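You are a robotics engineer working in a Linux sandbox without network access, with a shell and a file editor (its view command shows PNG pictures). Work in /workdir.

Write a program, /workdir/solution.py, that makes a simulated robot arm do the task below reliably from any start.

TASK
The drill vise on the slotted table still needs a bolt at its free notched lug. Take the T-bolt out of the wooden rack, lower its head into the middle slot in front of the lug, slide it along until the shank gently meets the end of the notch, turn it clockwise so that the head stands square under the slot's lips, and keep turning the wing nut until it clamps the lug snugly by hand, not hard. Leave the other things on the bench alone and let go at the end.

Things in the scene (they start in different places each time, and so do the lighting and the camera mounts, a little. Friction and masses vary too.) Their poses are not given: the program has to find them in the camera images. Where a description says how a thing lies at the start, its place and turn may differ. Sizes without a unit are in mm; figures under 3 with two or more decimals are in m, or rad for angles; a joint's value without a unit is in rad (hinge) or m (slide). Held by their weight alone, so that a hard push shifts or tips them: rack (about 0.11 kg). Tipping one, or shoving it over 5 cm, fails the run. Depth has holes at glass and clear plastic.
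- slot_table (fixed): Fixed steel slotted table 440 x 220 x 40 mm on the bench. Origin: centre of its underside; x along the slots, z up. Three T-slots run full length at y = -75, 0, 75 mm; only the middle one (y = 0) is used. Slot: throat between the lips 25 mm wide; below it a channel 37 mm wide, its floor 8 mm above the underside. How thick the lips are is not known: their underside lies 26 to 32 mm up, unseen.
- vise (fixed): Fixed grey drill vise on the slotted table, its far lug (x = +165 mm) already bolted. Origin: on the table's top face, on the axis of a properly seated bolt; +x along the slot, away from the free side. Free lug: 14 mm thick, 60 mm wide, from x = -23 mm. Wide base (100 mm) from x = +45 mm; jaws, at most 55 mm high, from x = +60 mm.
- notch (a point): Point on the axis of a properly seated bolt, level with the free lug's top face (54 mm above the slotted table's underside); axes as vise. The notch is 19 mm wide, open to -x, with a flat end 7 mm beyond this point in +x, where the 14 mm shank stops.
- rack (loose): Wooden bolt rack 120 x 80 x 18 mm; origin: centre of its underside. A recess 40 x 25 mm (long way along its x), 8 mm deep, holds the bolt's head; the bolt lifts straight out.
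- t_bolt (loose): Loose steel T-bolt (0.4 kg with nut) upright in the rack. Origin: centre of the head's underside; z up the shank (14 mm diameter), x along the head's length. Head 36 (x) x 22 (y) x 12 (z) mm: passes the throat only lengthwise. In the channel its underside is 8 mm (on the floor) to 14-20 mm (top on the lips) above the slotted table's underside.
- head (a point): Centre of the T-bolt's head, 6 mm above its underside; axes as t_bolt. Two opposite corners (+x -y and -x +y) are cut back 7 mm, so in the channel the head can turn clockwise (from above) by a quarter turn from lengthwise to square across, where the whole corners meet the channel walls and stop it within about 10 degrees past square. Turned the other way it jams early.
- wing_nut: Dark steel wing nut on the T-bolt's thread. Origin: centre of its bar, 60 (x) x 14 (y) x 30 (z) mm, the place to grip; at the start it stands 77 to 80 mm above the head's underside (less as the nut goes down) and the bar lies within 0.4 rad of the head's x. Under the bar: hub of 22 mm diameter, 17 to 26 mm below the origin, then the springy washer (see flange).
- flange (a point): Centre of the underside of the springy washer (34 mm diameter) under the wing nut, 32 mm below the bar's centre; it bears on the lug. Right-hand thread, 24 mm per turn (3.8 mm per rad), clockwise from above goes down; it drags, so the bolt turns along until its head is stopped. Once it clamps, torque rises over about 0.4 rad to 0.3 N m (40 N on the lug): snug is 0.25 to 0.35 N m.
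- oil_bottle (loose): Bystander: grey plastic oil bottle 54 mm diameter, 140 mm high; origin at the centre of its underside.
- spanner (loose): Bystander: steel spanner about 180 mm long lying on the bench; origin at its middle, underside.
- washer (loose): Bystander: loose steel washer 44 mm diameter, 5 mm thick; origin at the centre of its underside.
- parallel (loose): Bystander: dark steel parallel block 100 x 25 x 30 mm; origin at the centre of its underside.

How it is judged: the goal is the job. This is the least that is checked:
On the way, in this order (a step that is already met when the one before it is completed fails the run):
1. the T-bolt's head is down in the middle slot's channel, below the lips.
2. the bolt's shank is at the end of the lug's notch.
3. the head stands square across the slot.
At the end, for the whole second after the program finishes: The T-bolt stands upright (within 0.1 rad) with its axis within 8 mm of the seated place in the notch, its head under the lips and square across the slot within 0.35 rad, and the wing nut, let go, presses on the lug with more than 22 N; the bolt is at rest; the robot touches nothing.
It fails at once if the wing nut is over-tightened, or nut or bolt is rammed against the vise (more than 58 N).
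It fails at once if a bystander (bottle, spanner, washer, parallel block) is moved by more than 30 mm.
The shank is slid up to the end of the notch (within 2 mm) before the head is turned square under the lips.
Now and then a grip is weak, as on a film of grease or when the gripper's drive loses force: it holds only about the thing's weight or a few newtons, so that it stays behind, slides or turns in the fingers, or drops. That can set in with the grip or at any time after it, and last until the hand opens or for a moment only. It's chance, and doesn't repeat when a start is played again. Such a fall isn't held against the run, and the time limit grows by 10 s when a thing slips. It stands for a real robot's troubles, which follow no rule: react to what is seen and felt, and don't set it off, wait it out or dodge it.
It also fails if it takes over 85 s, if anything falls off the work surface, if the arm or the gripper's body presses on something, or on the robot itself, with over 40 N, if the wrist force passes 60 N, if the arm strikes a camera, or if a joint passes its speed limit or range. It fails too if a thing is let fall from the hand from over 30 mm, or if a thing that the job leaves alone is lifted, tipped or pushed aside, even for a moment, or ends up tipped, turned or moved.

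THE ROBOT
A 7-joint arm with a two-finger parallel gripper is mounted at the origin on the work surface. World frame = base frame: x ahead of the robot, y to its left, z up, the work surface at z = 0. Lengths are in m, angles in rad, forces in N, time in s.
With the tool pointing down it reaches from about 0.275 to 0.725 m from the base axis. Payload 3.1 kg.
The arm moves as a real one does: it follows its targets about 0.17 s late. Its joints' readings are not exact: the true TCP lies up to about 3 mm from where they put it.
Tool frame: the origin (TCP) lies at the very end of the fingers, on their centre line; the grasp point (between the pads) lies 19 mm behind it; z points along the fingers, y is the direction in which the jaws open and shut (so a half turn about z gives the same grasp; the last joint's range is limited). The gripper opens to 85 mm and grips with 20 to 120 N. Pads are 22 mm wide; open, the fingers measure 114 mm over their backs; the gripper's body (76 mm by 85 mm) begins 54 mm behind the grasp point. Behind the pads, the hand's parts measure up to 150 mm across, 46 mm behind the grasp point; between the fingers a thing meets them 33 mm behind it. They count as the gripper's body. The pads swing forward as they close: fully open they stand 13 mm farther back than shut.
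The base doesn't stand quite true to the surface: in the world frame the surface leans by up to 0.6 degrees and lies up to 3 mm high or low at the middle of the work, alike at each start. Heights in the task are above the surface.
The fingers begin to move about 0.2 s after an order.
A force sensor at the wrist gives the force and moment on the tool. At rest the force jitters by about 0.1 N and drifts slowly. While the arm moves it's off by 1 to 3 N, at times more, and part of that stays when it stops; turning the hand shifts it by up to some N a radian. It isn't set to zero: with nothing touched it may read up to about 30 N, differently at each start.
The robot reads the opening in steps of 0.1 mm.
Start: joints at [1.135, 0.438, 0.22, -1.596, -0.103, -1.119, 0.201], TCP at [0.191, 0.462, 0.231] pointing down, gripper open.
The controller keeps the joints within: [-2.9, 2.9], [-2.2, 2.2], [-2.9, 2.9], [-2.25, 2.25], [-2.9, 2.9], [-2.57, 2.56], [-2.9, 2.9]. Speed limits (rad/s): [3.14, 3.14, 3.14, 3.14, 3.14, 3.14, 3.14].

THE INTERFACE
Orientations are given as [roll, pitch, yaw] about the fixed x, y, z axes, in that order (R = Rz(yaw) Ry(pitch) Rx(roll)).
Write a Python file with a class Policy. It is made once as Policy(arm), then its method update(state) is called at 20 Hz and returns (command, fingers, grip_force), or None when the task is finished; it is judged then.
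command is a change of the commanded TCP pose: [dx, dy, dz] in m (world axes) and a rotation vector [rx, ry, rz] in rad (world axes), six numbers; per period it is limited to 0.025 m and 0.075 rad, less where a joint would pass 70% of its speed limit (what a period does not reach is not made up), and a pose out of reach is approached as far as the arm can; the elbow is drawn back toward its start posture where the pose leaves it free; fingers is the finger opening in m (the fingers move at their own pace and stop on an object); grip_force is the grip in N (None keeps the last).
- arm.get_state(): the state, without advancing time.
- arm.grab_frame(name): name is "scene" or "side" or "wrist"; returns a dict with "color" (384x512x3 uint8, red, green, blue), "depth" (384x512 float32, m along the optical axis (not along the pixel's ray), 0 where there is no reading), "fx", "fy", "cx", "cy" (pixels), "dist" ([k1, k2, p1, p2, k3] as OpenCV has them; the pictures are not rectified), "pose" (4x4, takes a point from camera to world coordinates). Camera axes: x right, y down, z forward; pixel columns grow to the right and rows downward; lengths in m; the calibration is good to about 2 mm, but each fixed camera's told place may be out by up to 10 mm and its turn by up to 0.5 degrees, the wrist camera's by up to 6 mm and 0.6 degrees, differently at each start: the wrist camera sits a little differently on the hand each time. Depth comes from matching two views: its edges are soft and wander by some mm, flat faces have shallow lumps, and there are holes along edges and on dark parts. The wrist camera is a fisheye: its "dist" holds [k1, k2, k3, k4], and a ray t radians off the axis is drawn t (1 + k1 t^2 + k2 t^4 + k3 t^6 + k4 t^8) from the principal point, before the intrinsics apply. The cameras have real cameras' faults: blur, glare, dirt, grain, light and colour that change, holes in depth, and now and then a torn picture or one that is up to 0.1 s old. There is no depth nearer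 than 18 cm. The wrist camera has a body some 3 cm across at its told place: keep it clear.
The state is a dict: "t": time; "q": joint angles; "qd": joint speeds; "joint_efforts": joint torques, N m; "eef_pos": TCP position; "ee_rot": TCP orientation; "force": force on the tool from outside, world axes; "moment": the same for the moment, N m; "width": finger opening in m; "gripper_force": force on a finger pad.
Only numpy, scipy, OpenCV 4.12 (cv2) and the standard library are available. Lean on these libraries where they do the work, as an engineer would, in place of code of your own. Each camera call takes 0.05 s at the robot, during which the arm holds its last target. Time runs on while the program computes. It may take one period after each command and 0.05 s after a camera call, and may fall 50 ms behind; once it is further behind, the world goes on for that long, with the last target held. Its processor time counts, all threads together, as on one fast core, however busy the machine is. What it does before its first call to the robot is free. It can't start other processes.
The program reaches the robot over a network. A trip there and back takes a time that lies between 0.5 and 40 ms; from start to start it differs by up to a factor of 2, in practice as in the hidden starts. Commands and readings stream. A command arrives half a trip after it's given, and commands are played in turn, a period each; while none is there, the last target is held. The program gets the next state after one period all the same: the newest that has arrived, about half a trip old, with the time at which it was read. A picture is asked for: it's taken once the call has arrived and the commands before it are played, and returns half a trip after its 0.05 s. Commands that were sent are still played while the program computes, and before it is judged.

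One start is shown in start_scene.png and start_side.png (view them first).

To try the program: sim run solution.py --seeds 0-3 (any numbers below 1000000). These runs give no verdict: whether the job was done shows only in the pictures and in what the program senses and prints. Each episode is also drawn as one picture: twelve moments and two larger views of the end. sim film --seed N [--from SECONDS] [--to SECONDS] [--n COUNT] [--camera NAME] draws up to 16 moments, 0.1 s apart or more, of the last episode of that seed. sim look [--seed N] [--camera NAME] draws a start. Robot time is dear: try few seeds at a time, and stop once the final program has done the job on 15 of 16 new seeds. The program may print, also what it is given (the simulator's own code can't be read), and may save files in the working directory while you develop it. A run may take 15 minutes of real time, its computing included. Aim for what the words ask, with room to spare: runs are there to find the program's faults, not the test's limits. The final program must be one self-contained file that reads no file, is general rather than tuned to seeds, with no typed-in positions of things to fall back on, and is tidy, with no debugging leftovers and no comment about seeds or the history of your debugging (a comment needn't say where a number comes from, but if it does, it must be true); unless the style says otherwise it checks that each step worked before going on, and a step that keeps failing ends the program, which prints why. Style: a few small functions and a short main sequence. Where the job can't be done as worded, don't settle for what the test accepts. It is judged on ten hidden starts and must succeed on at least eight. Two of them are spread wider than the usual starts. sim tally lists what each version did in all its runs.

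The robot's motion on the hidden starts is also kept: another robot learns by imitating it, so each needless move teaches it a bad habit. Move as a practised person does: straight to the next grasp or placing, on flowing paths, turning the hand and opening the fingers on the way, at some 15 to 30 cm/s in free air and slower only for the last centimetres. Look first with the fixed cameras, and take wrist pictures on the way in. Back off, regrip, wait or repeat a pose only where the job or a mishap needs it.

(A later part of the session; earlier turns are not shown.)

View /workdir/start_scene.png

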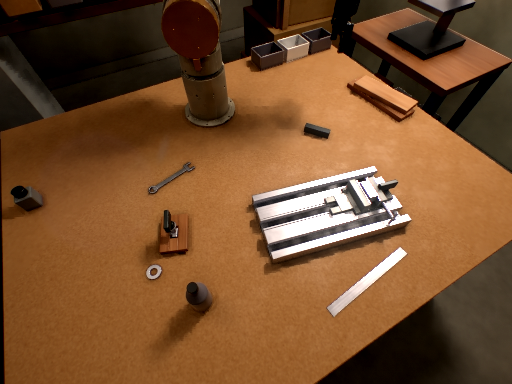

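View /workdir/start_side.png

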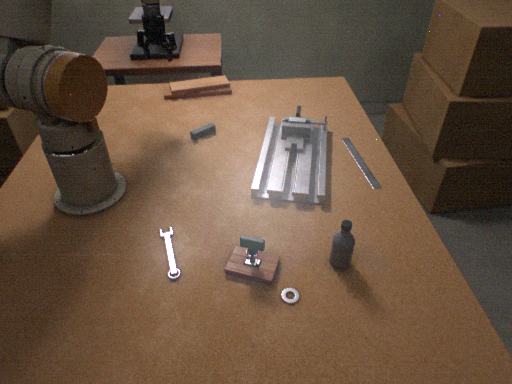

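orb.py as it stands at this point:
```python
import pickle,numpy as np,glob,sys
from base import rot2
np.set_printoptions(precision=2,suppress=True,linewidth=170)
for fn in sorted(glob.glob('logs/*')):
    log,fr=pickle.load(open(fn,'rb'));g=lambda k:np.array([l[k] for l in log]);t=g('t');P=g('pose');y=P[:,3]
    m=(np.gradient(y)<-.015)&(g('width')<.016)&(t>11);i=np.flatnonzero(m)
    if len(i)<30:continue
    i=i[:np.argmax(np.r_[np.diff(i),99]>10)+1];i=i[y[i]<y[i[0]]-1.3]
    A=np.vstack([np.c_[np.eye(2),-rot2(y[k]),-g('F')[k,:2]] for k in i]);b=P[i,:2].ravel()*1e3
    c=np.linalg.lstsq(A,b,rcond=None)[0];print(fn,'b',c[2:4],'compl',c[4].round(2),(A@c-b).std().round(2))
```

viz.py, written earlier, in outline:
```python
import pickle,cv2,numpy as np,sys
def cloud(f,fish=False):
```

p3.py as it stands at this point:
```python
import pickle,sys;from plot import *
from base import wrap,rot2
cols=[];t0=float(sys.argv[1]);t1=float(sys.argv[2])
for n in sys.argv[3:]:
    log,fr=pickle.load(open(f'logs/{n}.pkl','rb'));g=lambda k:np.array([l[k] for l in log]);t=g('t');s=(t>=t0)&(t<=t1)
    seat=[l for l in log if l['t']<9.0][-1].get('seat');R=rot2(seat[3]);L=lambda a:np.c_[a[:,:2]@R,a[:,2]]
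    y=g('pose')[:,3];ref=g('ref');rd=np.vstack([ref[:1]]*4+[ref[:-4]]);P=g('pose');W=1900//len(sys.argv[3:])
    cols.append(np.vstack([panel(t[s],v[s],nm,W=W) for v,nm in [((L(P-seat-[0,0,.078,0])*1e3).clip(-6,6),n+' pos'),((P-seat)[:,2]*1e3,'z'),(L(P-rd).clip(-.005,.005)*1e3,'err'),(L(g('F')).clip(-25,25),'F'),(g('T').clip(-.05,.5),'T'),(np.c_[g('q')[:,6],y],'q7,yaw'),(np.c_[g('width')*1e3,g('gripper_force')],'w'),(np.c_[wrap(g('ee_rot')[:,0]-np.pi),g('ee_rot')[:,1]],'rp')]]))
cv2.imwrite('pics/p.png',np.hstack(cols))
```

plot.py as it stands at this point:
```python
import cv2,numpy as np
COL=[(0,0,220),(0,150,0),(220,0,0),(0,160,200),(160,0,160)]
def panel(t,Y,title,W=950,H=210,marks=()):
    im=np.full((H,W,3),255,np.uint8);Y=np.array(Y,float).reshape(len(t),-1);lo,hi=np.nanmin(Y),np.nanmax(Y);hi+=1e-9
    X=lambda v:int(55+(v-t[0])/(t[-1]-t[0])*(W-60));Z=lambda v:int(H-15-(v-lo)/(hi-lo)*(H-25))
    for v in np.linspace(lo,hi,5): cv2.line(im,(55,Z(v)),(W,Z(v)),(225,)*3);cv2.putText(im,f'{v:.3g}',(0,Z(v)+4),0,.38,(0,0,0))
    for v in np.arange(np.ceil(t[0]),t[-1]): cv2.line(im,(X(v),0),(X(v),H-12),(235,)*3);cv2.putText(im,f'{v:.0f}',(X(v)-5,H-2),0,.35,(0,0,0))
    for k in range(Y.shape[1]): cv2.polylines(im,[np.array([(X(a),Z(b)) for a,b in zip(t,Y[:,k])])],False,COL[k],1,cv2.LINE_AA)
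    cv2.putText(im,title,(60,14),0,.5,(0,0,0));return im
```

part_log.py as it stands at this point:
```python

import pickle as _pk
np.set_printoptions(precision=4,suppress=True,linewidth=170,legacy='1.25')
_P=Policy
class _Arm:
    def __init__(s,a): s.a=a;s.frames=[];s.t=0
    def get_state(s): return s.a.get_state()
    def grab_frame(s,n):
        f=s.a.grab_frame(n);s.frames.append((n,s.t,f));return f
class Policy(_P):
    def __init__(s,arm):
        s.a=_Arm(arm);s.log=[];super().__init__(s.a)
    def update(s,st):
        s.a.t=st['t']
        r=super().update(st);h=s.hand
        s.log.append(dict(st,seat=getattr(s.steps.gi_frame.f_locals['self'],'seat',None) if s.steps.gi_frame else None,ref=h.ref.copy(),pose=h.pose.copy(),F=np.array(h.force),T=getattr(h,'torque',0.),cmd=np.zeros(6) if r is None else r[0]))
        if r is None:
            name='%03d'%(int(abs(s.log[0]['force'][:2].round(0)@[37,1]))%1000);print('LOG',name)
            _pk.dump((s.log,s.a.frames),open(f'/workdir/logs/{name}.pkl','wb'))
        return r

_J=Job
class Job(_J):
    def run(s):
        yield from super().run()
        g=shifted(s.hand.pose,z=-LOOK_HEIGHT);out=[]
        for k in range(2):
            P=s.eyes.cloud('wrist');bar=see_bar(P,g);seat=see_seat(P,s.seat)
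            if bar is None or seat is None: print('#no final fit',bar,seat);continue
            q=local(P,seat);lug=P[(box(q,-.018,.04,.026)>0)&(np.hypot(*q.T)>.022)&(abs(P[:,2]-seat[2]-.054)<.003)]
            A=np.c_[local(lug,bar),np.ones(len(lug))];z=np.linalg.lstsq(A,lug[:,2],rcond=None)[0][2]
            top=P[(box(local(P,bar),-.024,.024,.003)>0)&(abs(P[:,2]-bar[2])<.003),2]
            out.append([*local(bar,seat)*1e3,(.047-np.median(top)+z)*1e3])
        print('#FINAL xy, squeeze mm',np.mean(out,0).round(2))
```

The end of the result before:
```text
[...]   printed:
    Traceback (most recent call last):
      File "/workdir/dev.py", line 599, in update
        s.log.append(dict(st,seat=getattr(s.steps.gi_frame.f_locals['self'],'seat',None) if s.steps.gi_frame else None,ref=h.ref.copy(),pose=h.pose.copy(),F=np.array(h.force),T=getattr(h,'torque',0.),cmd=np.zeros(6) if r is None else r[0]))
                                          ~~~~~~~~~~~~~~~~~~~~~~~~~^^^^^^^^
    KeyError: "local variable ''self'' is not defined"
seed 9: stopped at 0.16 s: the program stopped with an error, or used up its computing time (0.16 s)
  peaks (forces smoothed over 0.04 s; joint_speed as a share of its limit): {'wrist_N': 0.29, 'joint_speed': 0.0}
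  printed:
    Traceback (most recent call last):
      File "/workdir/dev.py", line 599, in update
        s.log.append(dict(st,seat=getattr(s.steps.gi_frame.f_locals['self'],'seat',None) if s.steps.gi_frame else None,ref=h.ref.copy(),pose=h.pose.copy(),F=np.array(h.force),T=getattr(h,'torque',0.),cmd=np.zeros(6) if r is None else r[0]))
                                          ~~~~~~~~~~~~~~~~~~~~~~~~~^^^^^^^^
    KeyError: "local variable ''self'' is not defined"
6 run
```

```bash
cd /workdir; sed -i "s/getattr(s.steps.gi_frame.f_locals\['self'\],'seat',None) if s.steps.gi_frame else None/getattr(_jobs[-1],'seat',None)/; s/^    def run(s):/    def run(s):\n        _jobs.append(s)/; s/^_J=Job/_J=Job;_jobs=[]/" part_log.py; cat part_vision.py part_move.py part_log.py > dev.py; sim run dev.py --seeds 4-9 | grep -v drawn; python3 orb.py
```

```text
seed 4: ran (26.18 s)
  peaks (forces smoothed over 0.04 s; joint_speed as a share of its limit): {'wrist_N': 12.18, 'joint_speed': 0.39}
  printed:
    #shift [-0.0003  0.0013 -0.0052] bar [ 0.5443 -0.3219  0.1044 -0.584 ] 0.09192386055600696 -0.37173552585196334 rough [-0.007  -0.0058] -0.2164992995380035
    #t 5.6667 grasp [-0.0008 -0.0004] 0.06441171939145687
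    #t 8.3167 z 0.14641171939145686 seat [0.6334 0.1525 0.0023 1.3549] [-0.008   0.0071] -0.004540238045313449
    #t 13.525 end [-0.0012 -0.0006] 0.011718569350199333 [ 0.2579 -5.4417  1.4441]
    #t 23.575 snug 4.718036155249064 0.3502405531326944 [ 0.2831 -5.8287 -2.7646] [-0.0008 -0.0039] 0.07790602498388782
    #no final fit None [0.6343 0.1531 0.0026 1.3515]
    #FINAL xy, squeeze mm [0.19 0.28 1.15]
    LOG 519
seed 5: ran (25.08 s)
  peaks (forces smoothed over 0.04 s; joint_speed as a share of its limit): {'wrist_N': 14.01, 'joint_speed': 0.38}
  printed:
    #shift [-0.0032  0.0003 -0.0029] bar [ 0.3748 -0.2326  0.107  -0.0083] 0.09350131706998985 0.08936699037816966 rough [-0.0107  0.002 ] 0.17241645798638428
    #t 5.1167 grasp [-0.0002  0.0002] 0.06689394007383127
    #t 7.4667 z 0.14889394007383128 seat [0.6216 0.0654 0.0027 1.4524] [-0.0044  0.0027] 0.008080810239680769
    #t 12.575 end [-0.0001  0.    ] 0.011561691410039286 [-0.7656 -4.6629  0.1345]
    #t 22.475 snug 4.549103266312627 0.3665770465853361 [-1.7637 -4.1653  4.2594] [ 0.0011 -0.0025] 0.07768648890913818
    #FINAL xy, squeeze mm [-0.04  0.59  1.47]
    LOG 096
seed 6: ran (25.47 s)
  peaks (forces smoothed over 0.04 s; joint_speed as a share of its limit): {'wrist_N': 14.28, 'joint_speed': 0.37}
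  printed:
    #shift [ 0.001  -0.0003  0.0036] bar [ 0.4332 -0.2474  0.1075  0.6971] 0.0948976329155605 0.3561520493553549 rough [0.0064 0.0103] -0.07883983058057709
    #t 5.1833 grasp [-0.0003 -0.0001] 0.06785231147513698
    #t 7.7333 z 0.149852311475137 seat [0.5197 0.1888 0.0025 1.5062] [ 0.0019 -0.003 ] 0.024320010829557814
    #t 13.0 end [0.0011 0.    ] 0.011537469132702042 [-0.0935 -5.2705  1.1654]
    #t 22.85 snug 4.635001840897721 0.34768191571807455 [ 0.525  -4.4653  1.4914] [ 0.002  -0.0026] 0.0774548559492796
    #FINAL xy, squeeze mm [-0.07  0.51  1.18]
    LOG 206
seed 7: ran (19.78 s)
  peaks (forces smoothed over 0.04 s; joint_speed as a share of its limit): {'wrist_N': 15.92, 'joint_speed': 0.27}
  printed:
    #shift [0.001  0.0032 0.001 ] bar [ 0.377  -0.2422  0.1045 -0.8613] 0.09203102864034816 -0.3816898155952199 rough [-0.0071 -0.002 ] -0.020458646771110534
    #t 5.2167 grasp [-0.0001  0.0001] 0.0657404680995251
    #t 7.7667 z 0.14774046809952512 seat [0.5104 0.1823 0.0022 1.4326] [0.0016 0.0045] -0.015838027504650798
    #t 12.775 end [-0.0009 -0.    ] 0.011537366118188754 [-0.2188 -4.5346  1.4786]
    #t 17.175 snug 3.3214454730057223 0.36407139035429065 [ 6.214  -3.3803  1.837 ] [ 0.0022 -0.0012] 0.0729077019445722
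    #no final fit None [0.5114 0.1838 0.0026 1.433 ]
    #FINAL xy, squeeze mm [-0.06 -0.18  1.2 ]
    LOG 136
seed 8: ran (12.25 s)
  peaks (forces smoothed over 0.04 s; joint_speed as a share of its limit): {'wrist_N': 5.16, 'joint_speed': 0.27}
  printed:
    #shift [0.0026 0.0039 0.0007] bar [ 0.4741 -0.4198  0.1069 -0.1067] 0.09401888351736479 0.1857041600278732 rough [-0.0001 -0.008 ] 0.043234862662171025
    #t 5.9167 grasp [-0.0006  0.    ] 0.06682513777552083
    #t 8.5167 z 0.14882513777552084 seat [0.5231 0.0485 0.0028 1.7229] [-0.0122 -0.0013] -0.009327500434451963
    #t 9.325 CONTACT 0.057437298711386926 [0.1376 0.2636 0.1007] [-0.0644  0.0002]
    Taking hold again: the head touches down at the wrong height
    Stopped: cannot make out an upright bolt
    LOG 000
seed 9: ran (21.38 s)
  peaks (forces smoothed over 0.04 s; joint_speed as a share of its limit): {'wrist_N': 10.08, 'joint_speed': 0.29}
  printed:
    numpy/_core/fromnumeric.py:3860: RuntimeWarning: Mean of empty slice.
      return _methods._mean(a, axis=axis, dtype=dtype,
    numpy/_core/_methods.py:144: RuntimeWarning: invalid value encountered in scalar divide
      ret = ret.dtype.type(ret / rcount)
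    #shift [ 0.0013 -0.0007  0.001 ] bar [ 0.3695 -0.3542  0.1079 -0.3043] 0.0935054639625735 0.1529265796078681 rough [-0.0124  0.004 ] -0.09987459850974334
    #t 5.5667 grasp [-0.0004  0.0005] 0.06639897529333497
    #t 8.2167 z 0.14839897529333496 seat [ 0.6506 -0.0194  0.0034  1.7212] [0.0031 0.0092] 0.0003386518760140067
    #t 13.275 end [-0.001   0.0004] 0.011493985233906361 [ 1.4574 -3.8085 -1.3227]
    #t 18.775 snug 4.542452029621458 0.35611043931738845 [ 3.5763 -1.4825 -3.8423] [-0.0004 -0.0006] 0.07214421484236197
    #no final fit None [ 0.6498 -0.0206  0.0033  1.7304]
    #no final fit None [ 0.6498 -0.0204  0.0033  1.7313]
    #FINAL xy, squeeze mm nan
    LOG 227
6 run
logs/096.pkl b [ 0.78 -0.12] compl 0.05 0.03
logs/136.pkl b [1.46 0.03] compl -0.04 0.11
logs/206.pkl b [ 0.09 -0.35] compl 0.05 0.07
logs/227.pkl b [ 0.48 -0.14] compl 0.05 0.11
logs/519.pkl b [ 1.48 -0.3 ] compl -0.0 0.05
```

```bash
cd /workdir; cat > v5.py <<'E'
import pickle,sys,cv2,numpy as np
from viz import cloud,hcol
rows=[]
for n in sys.argv[1:]:
    log,fr=pickle.load(open(f'logs/{n}.pkl','rb'));r=[]
    for nm,t,f in fr[-2:]: r+=[f['color'][...,::-1],hcol(cloud(f)[...,2],0,.14)]
    rows.append(np.hstack(r))
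cv2.imwrite('pics/h.png',np.vstack(rows))
E
python3 v5.py 227 519 136 000; python3 p3.py 7.5 31 096 519
```

View /workdir/pics/h.png

View /workdir/pics/p.png

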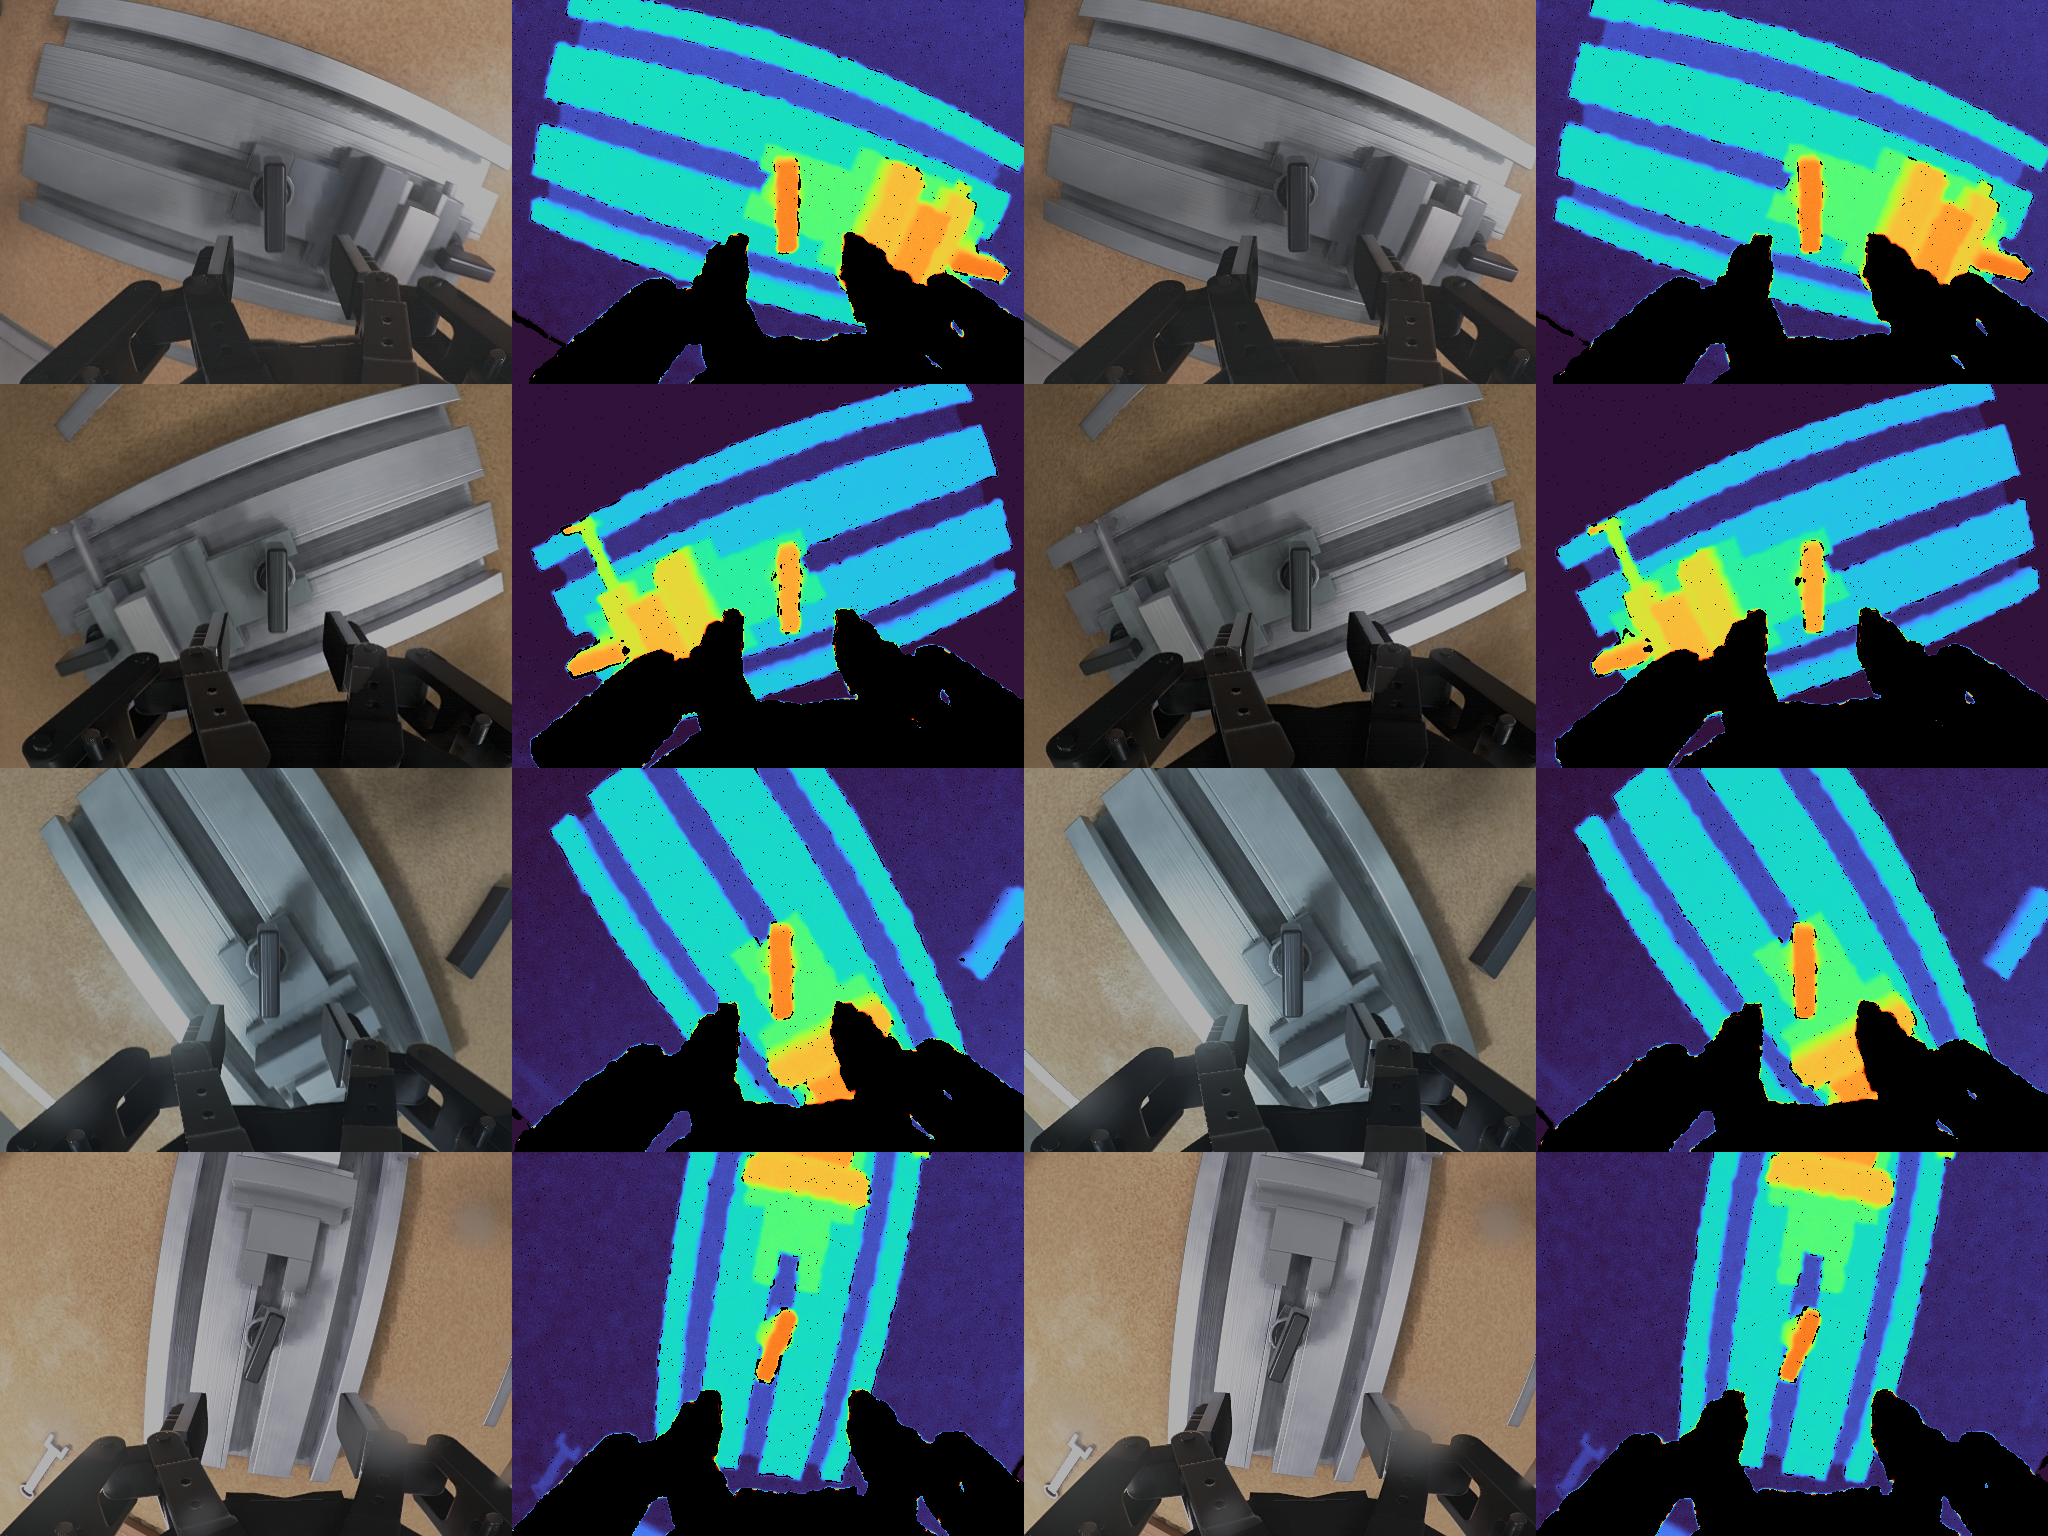

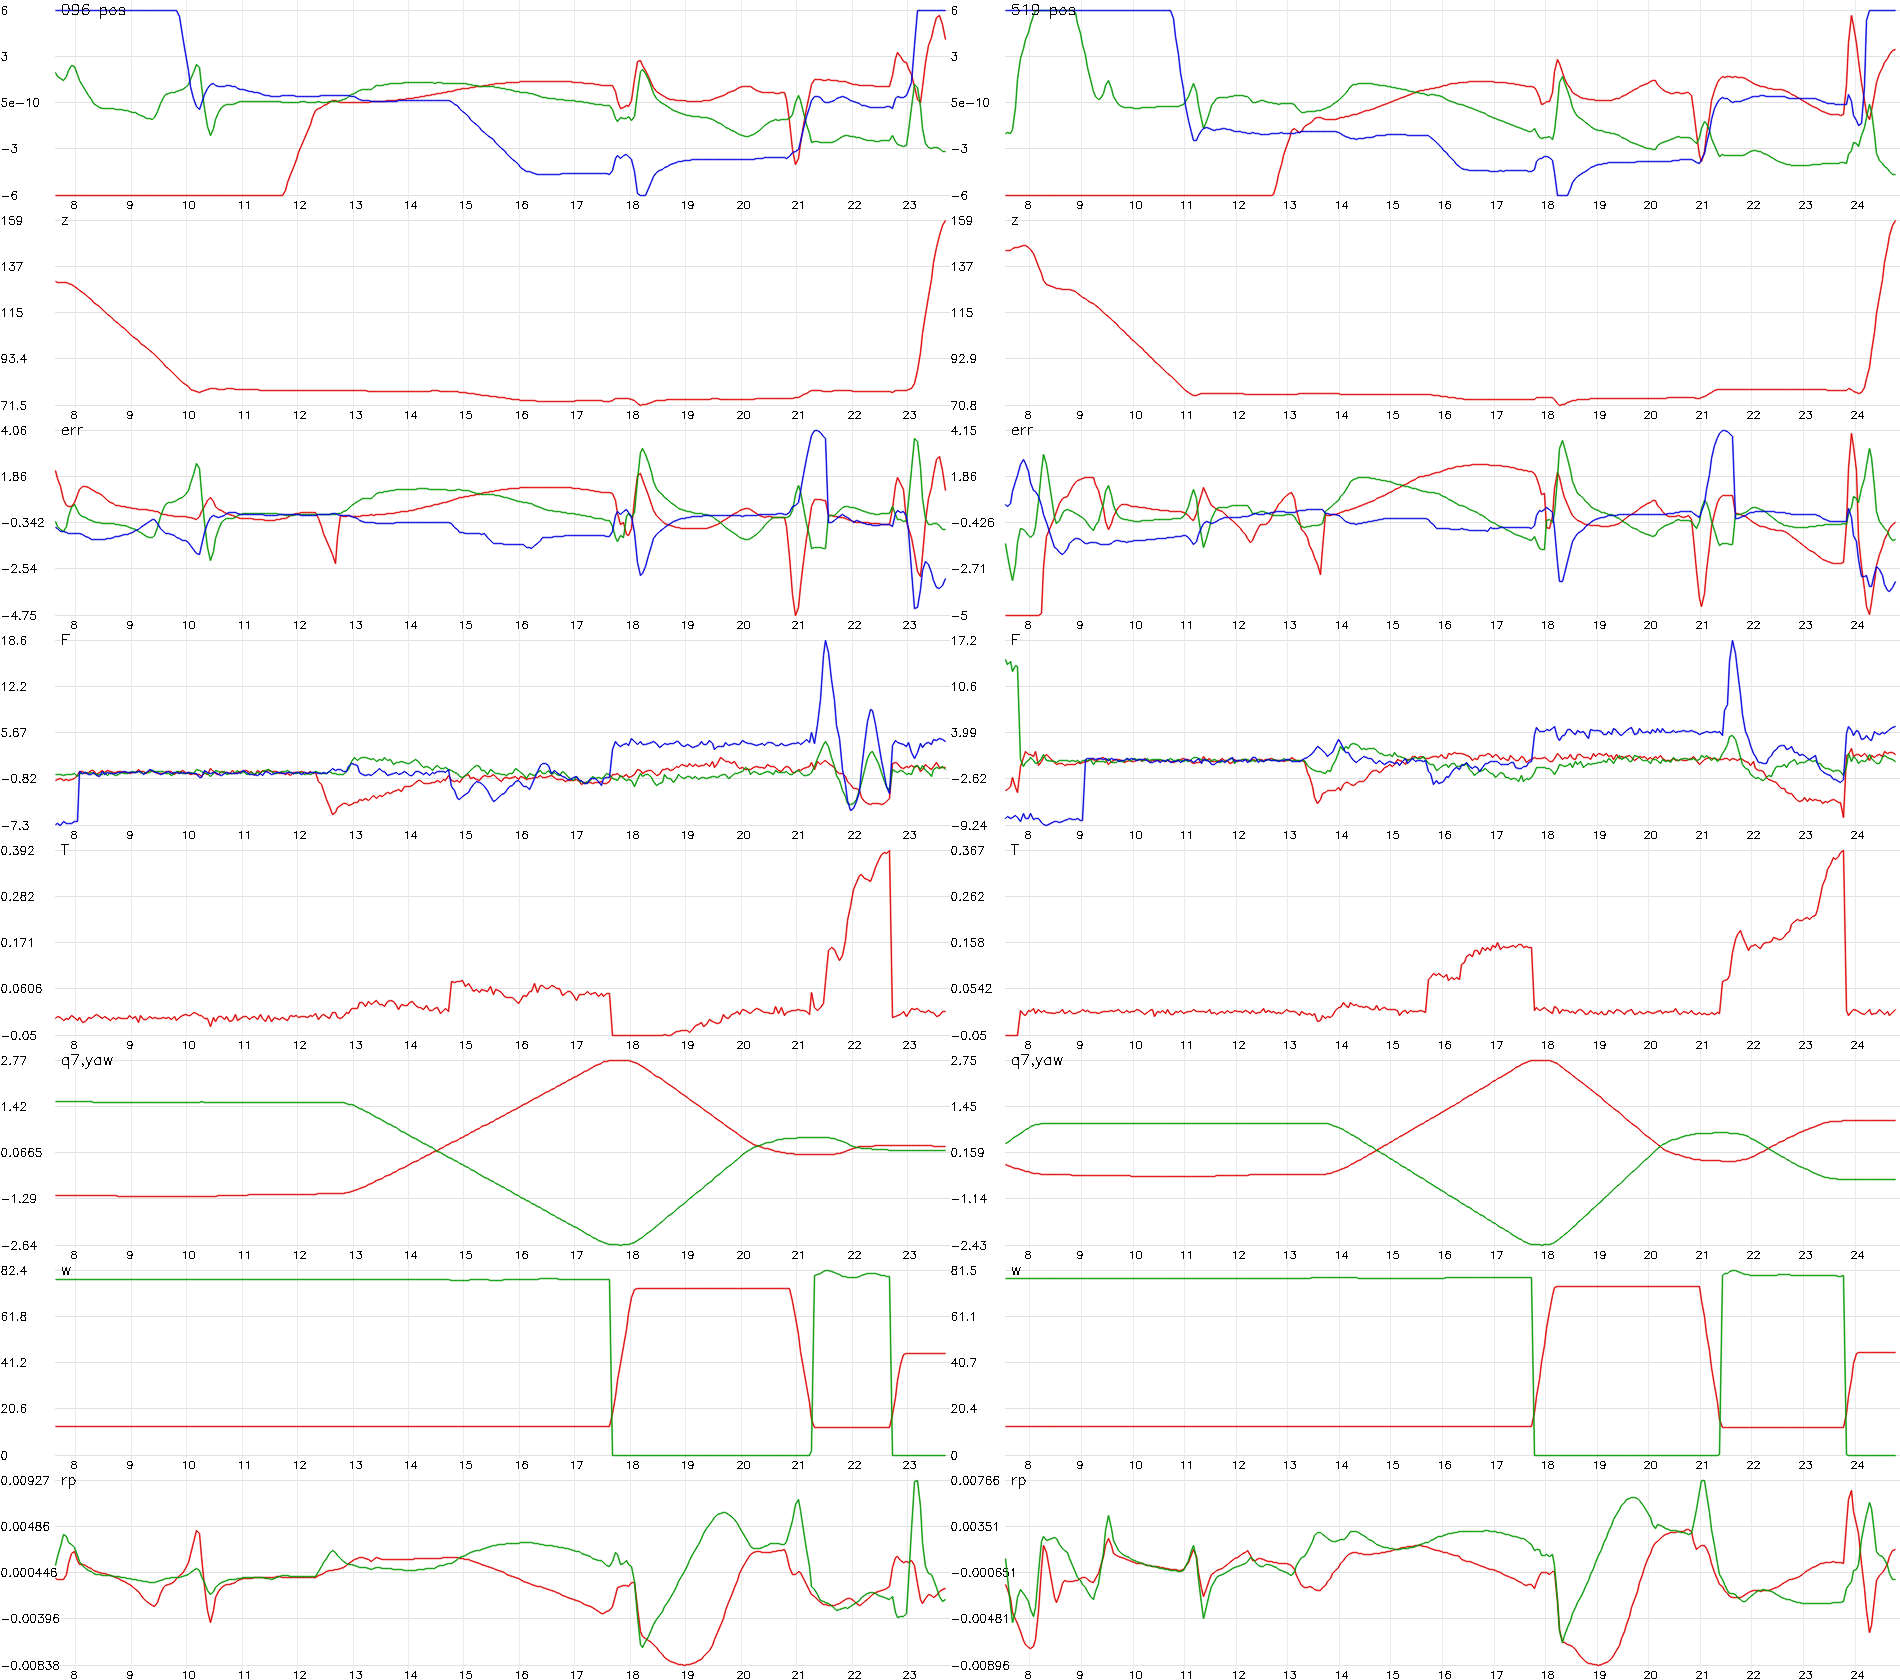

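```bash
cd /workdir; cat > p4.py <<'E'
import pickle,glob;from plot import *
np.set_printoptions(precision=3,suppress=True,linewidth=170)
ims=[]
for fn in sorted(glob.glob('logs/*')):
    log,fr=pickle.load(open(fn,'rb'));g=lambda k:np.array([l[k] for l in log]);t=g('t');y=g('pose')[:,3];M=g('moment')[:,2]
    A=np.c_[np.ones(len(y)),np.cos(y),np.sin(y)];w=g('width');free=(w>.03)|((t>6.5)&(t<9))
    c=np.linalg.lstsq(A[free],M[free],rcond=None)[0];r=M-A@c
    k=np.flatnonzero((t>12)&(w>.03))
    print(fn,c,r[free].std(), 'T after release',g('T')[k[:6]].mean() if len(k) else 0)
    ims.append(np.hstack([panel(t,r.clip(-.03,.03),fn),panel(t,y,'yaw')]))
cv2.imwrite('pics/p.png',np.vstack(ims))
E
python3 p4.py
```

View /workdir/pics/p.png

```text
logs/000.pkl [ 0.011 -0.034 -0.014] 0.004193639839234044 T after release 0
logs/096.pkl [-0.02   0.247  0.58 ] 0.0061504522155489405 T after release -0.07250866440314103
logs/136.pkl [-0.005 -0.148  0.073] 0.003785141116340313 T after release 0.0021812801153488753
logs/206.pkl [ 0.021 -0.543  0.284] 0.00538680912740434 T after release 0.002882581471684187
logs/227.pkl [ 0.008  0.152 -0.047] 0.003825137985598312 T after release -0.009281790751081065
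logs/519.pkl [-0.01  -0.084 -0.134] 0.0039824400971778294 T after release 0.005179316669782473
```

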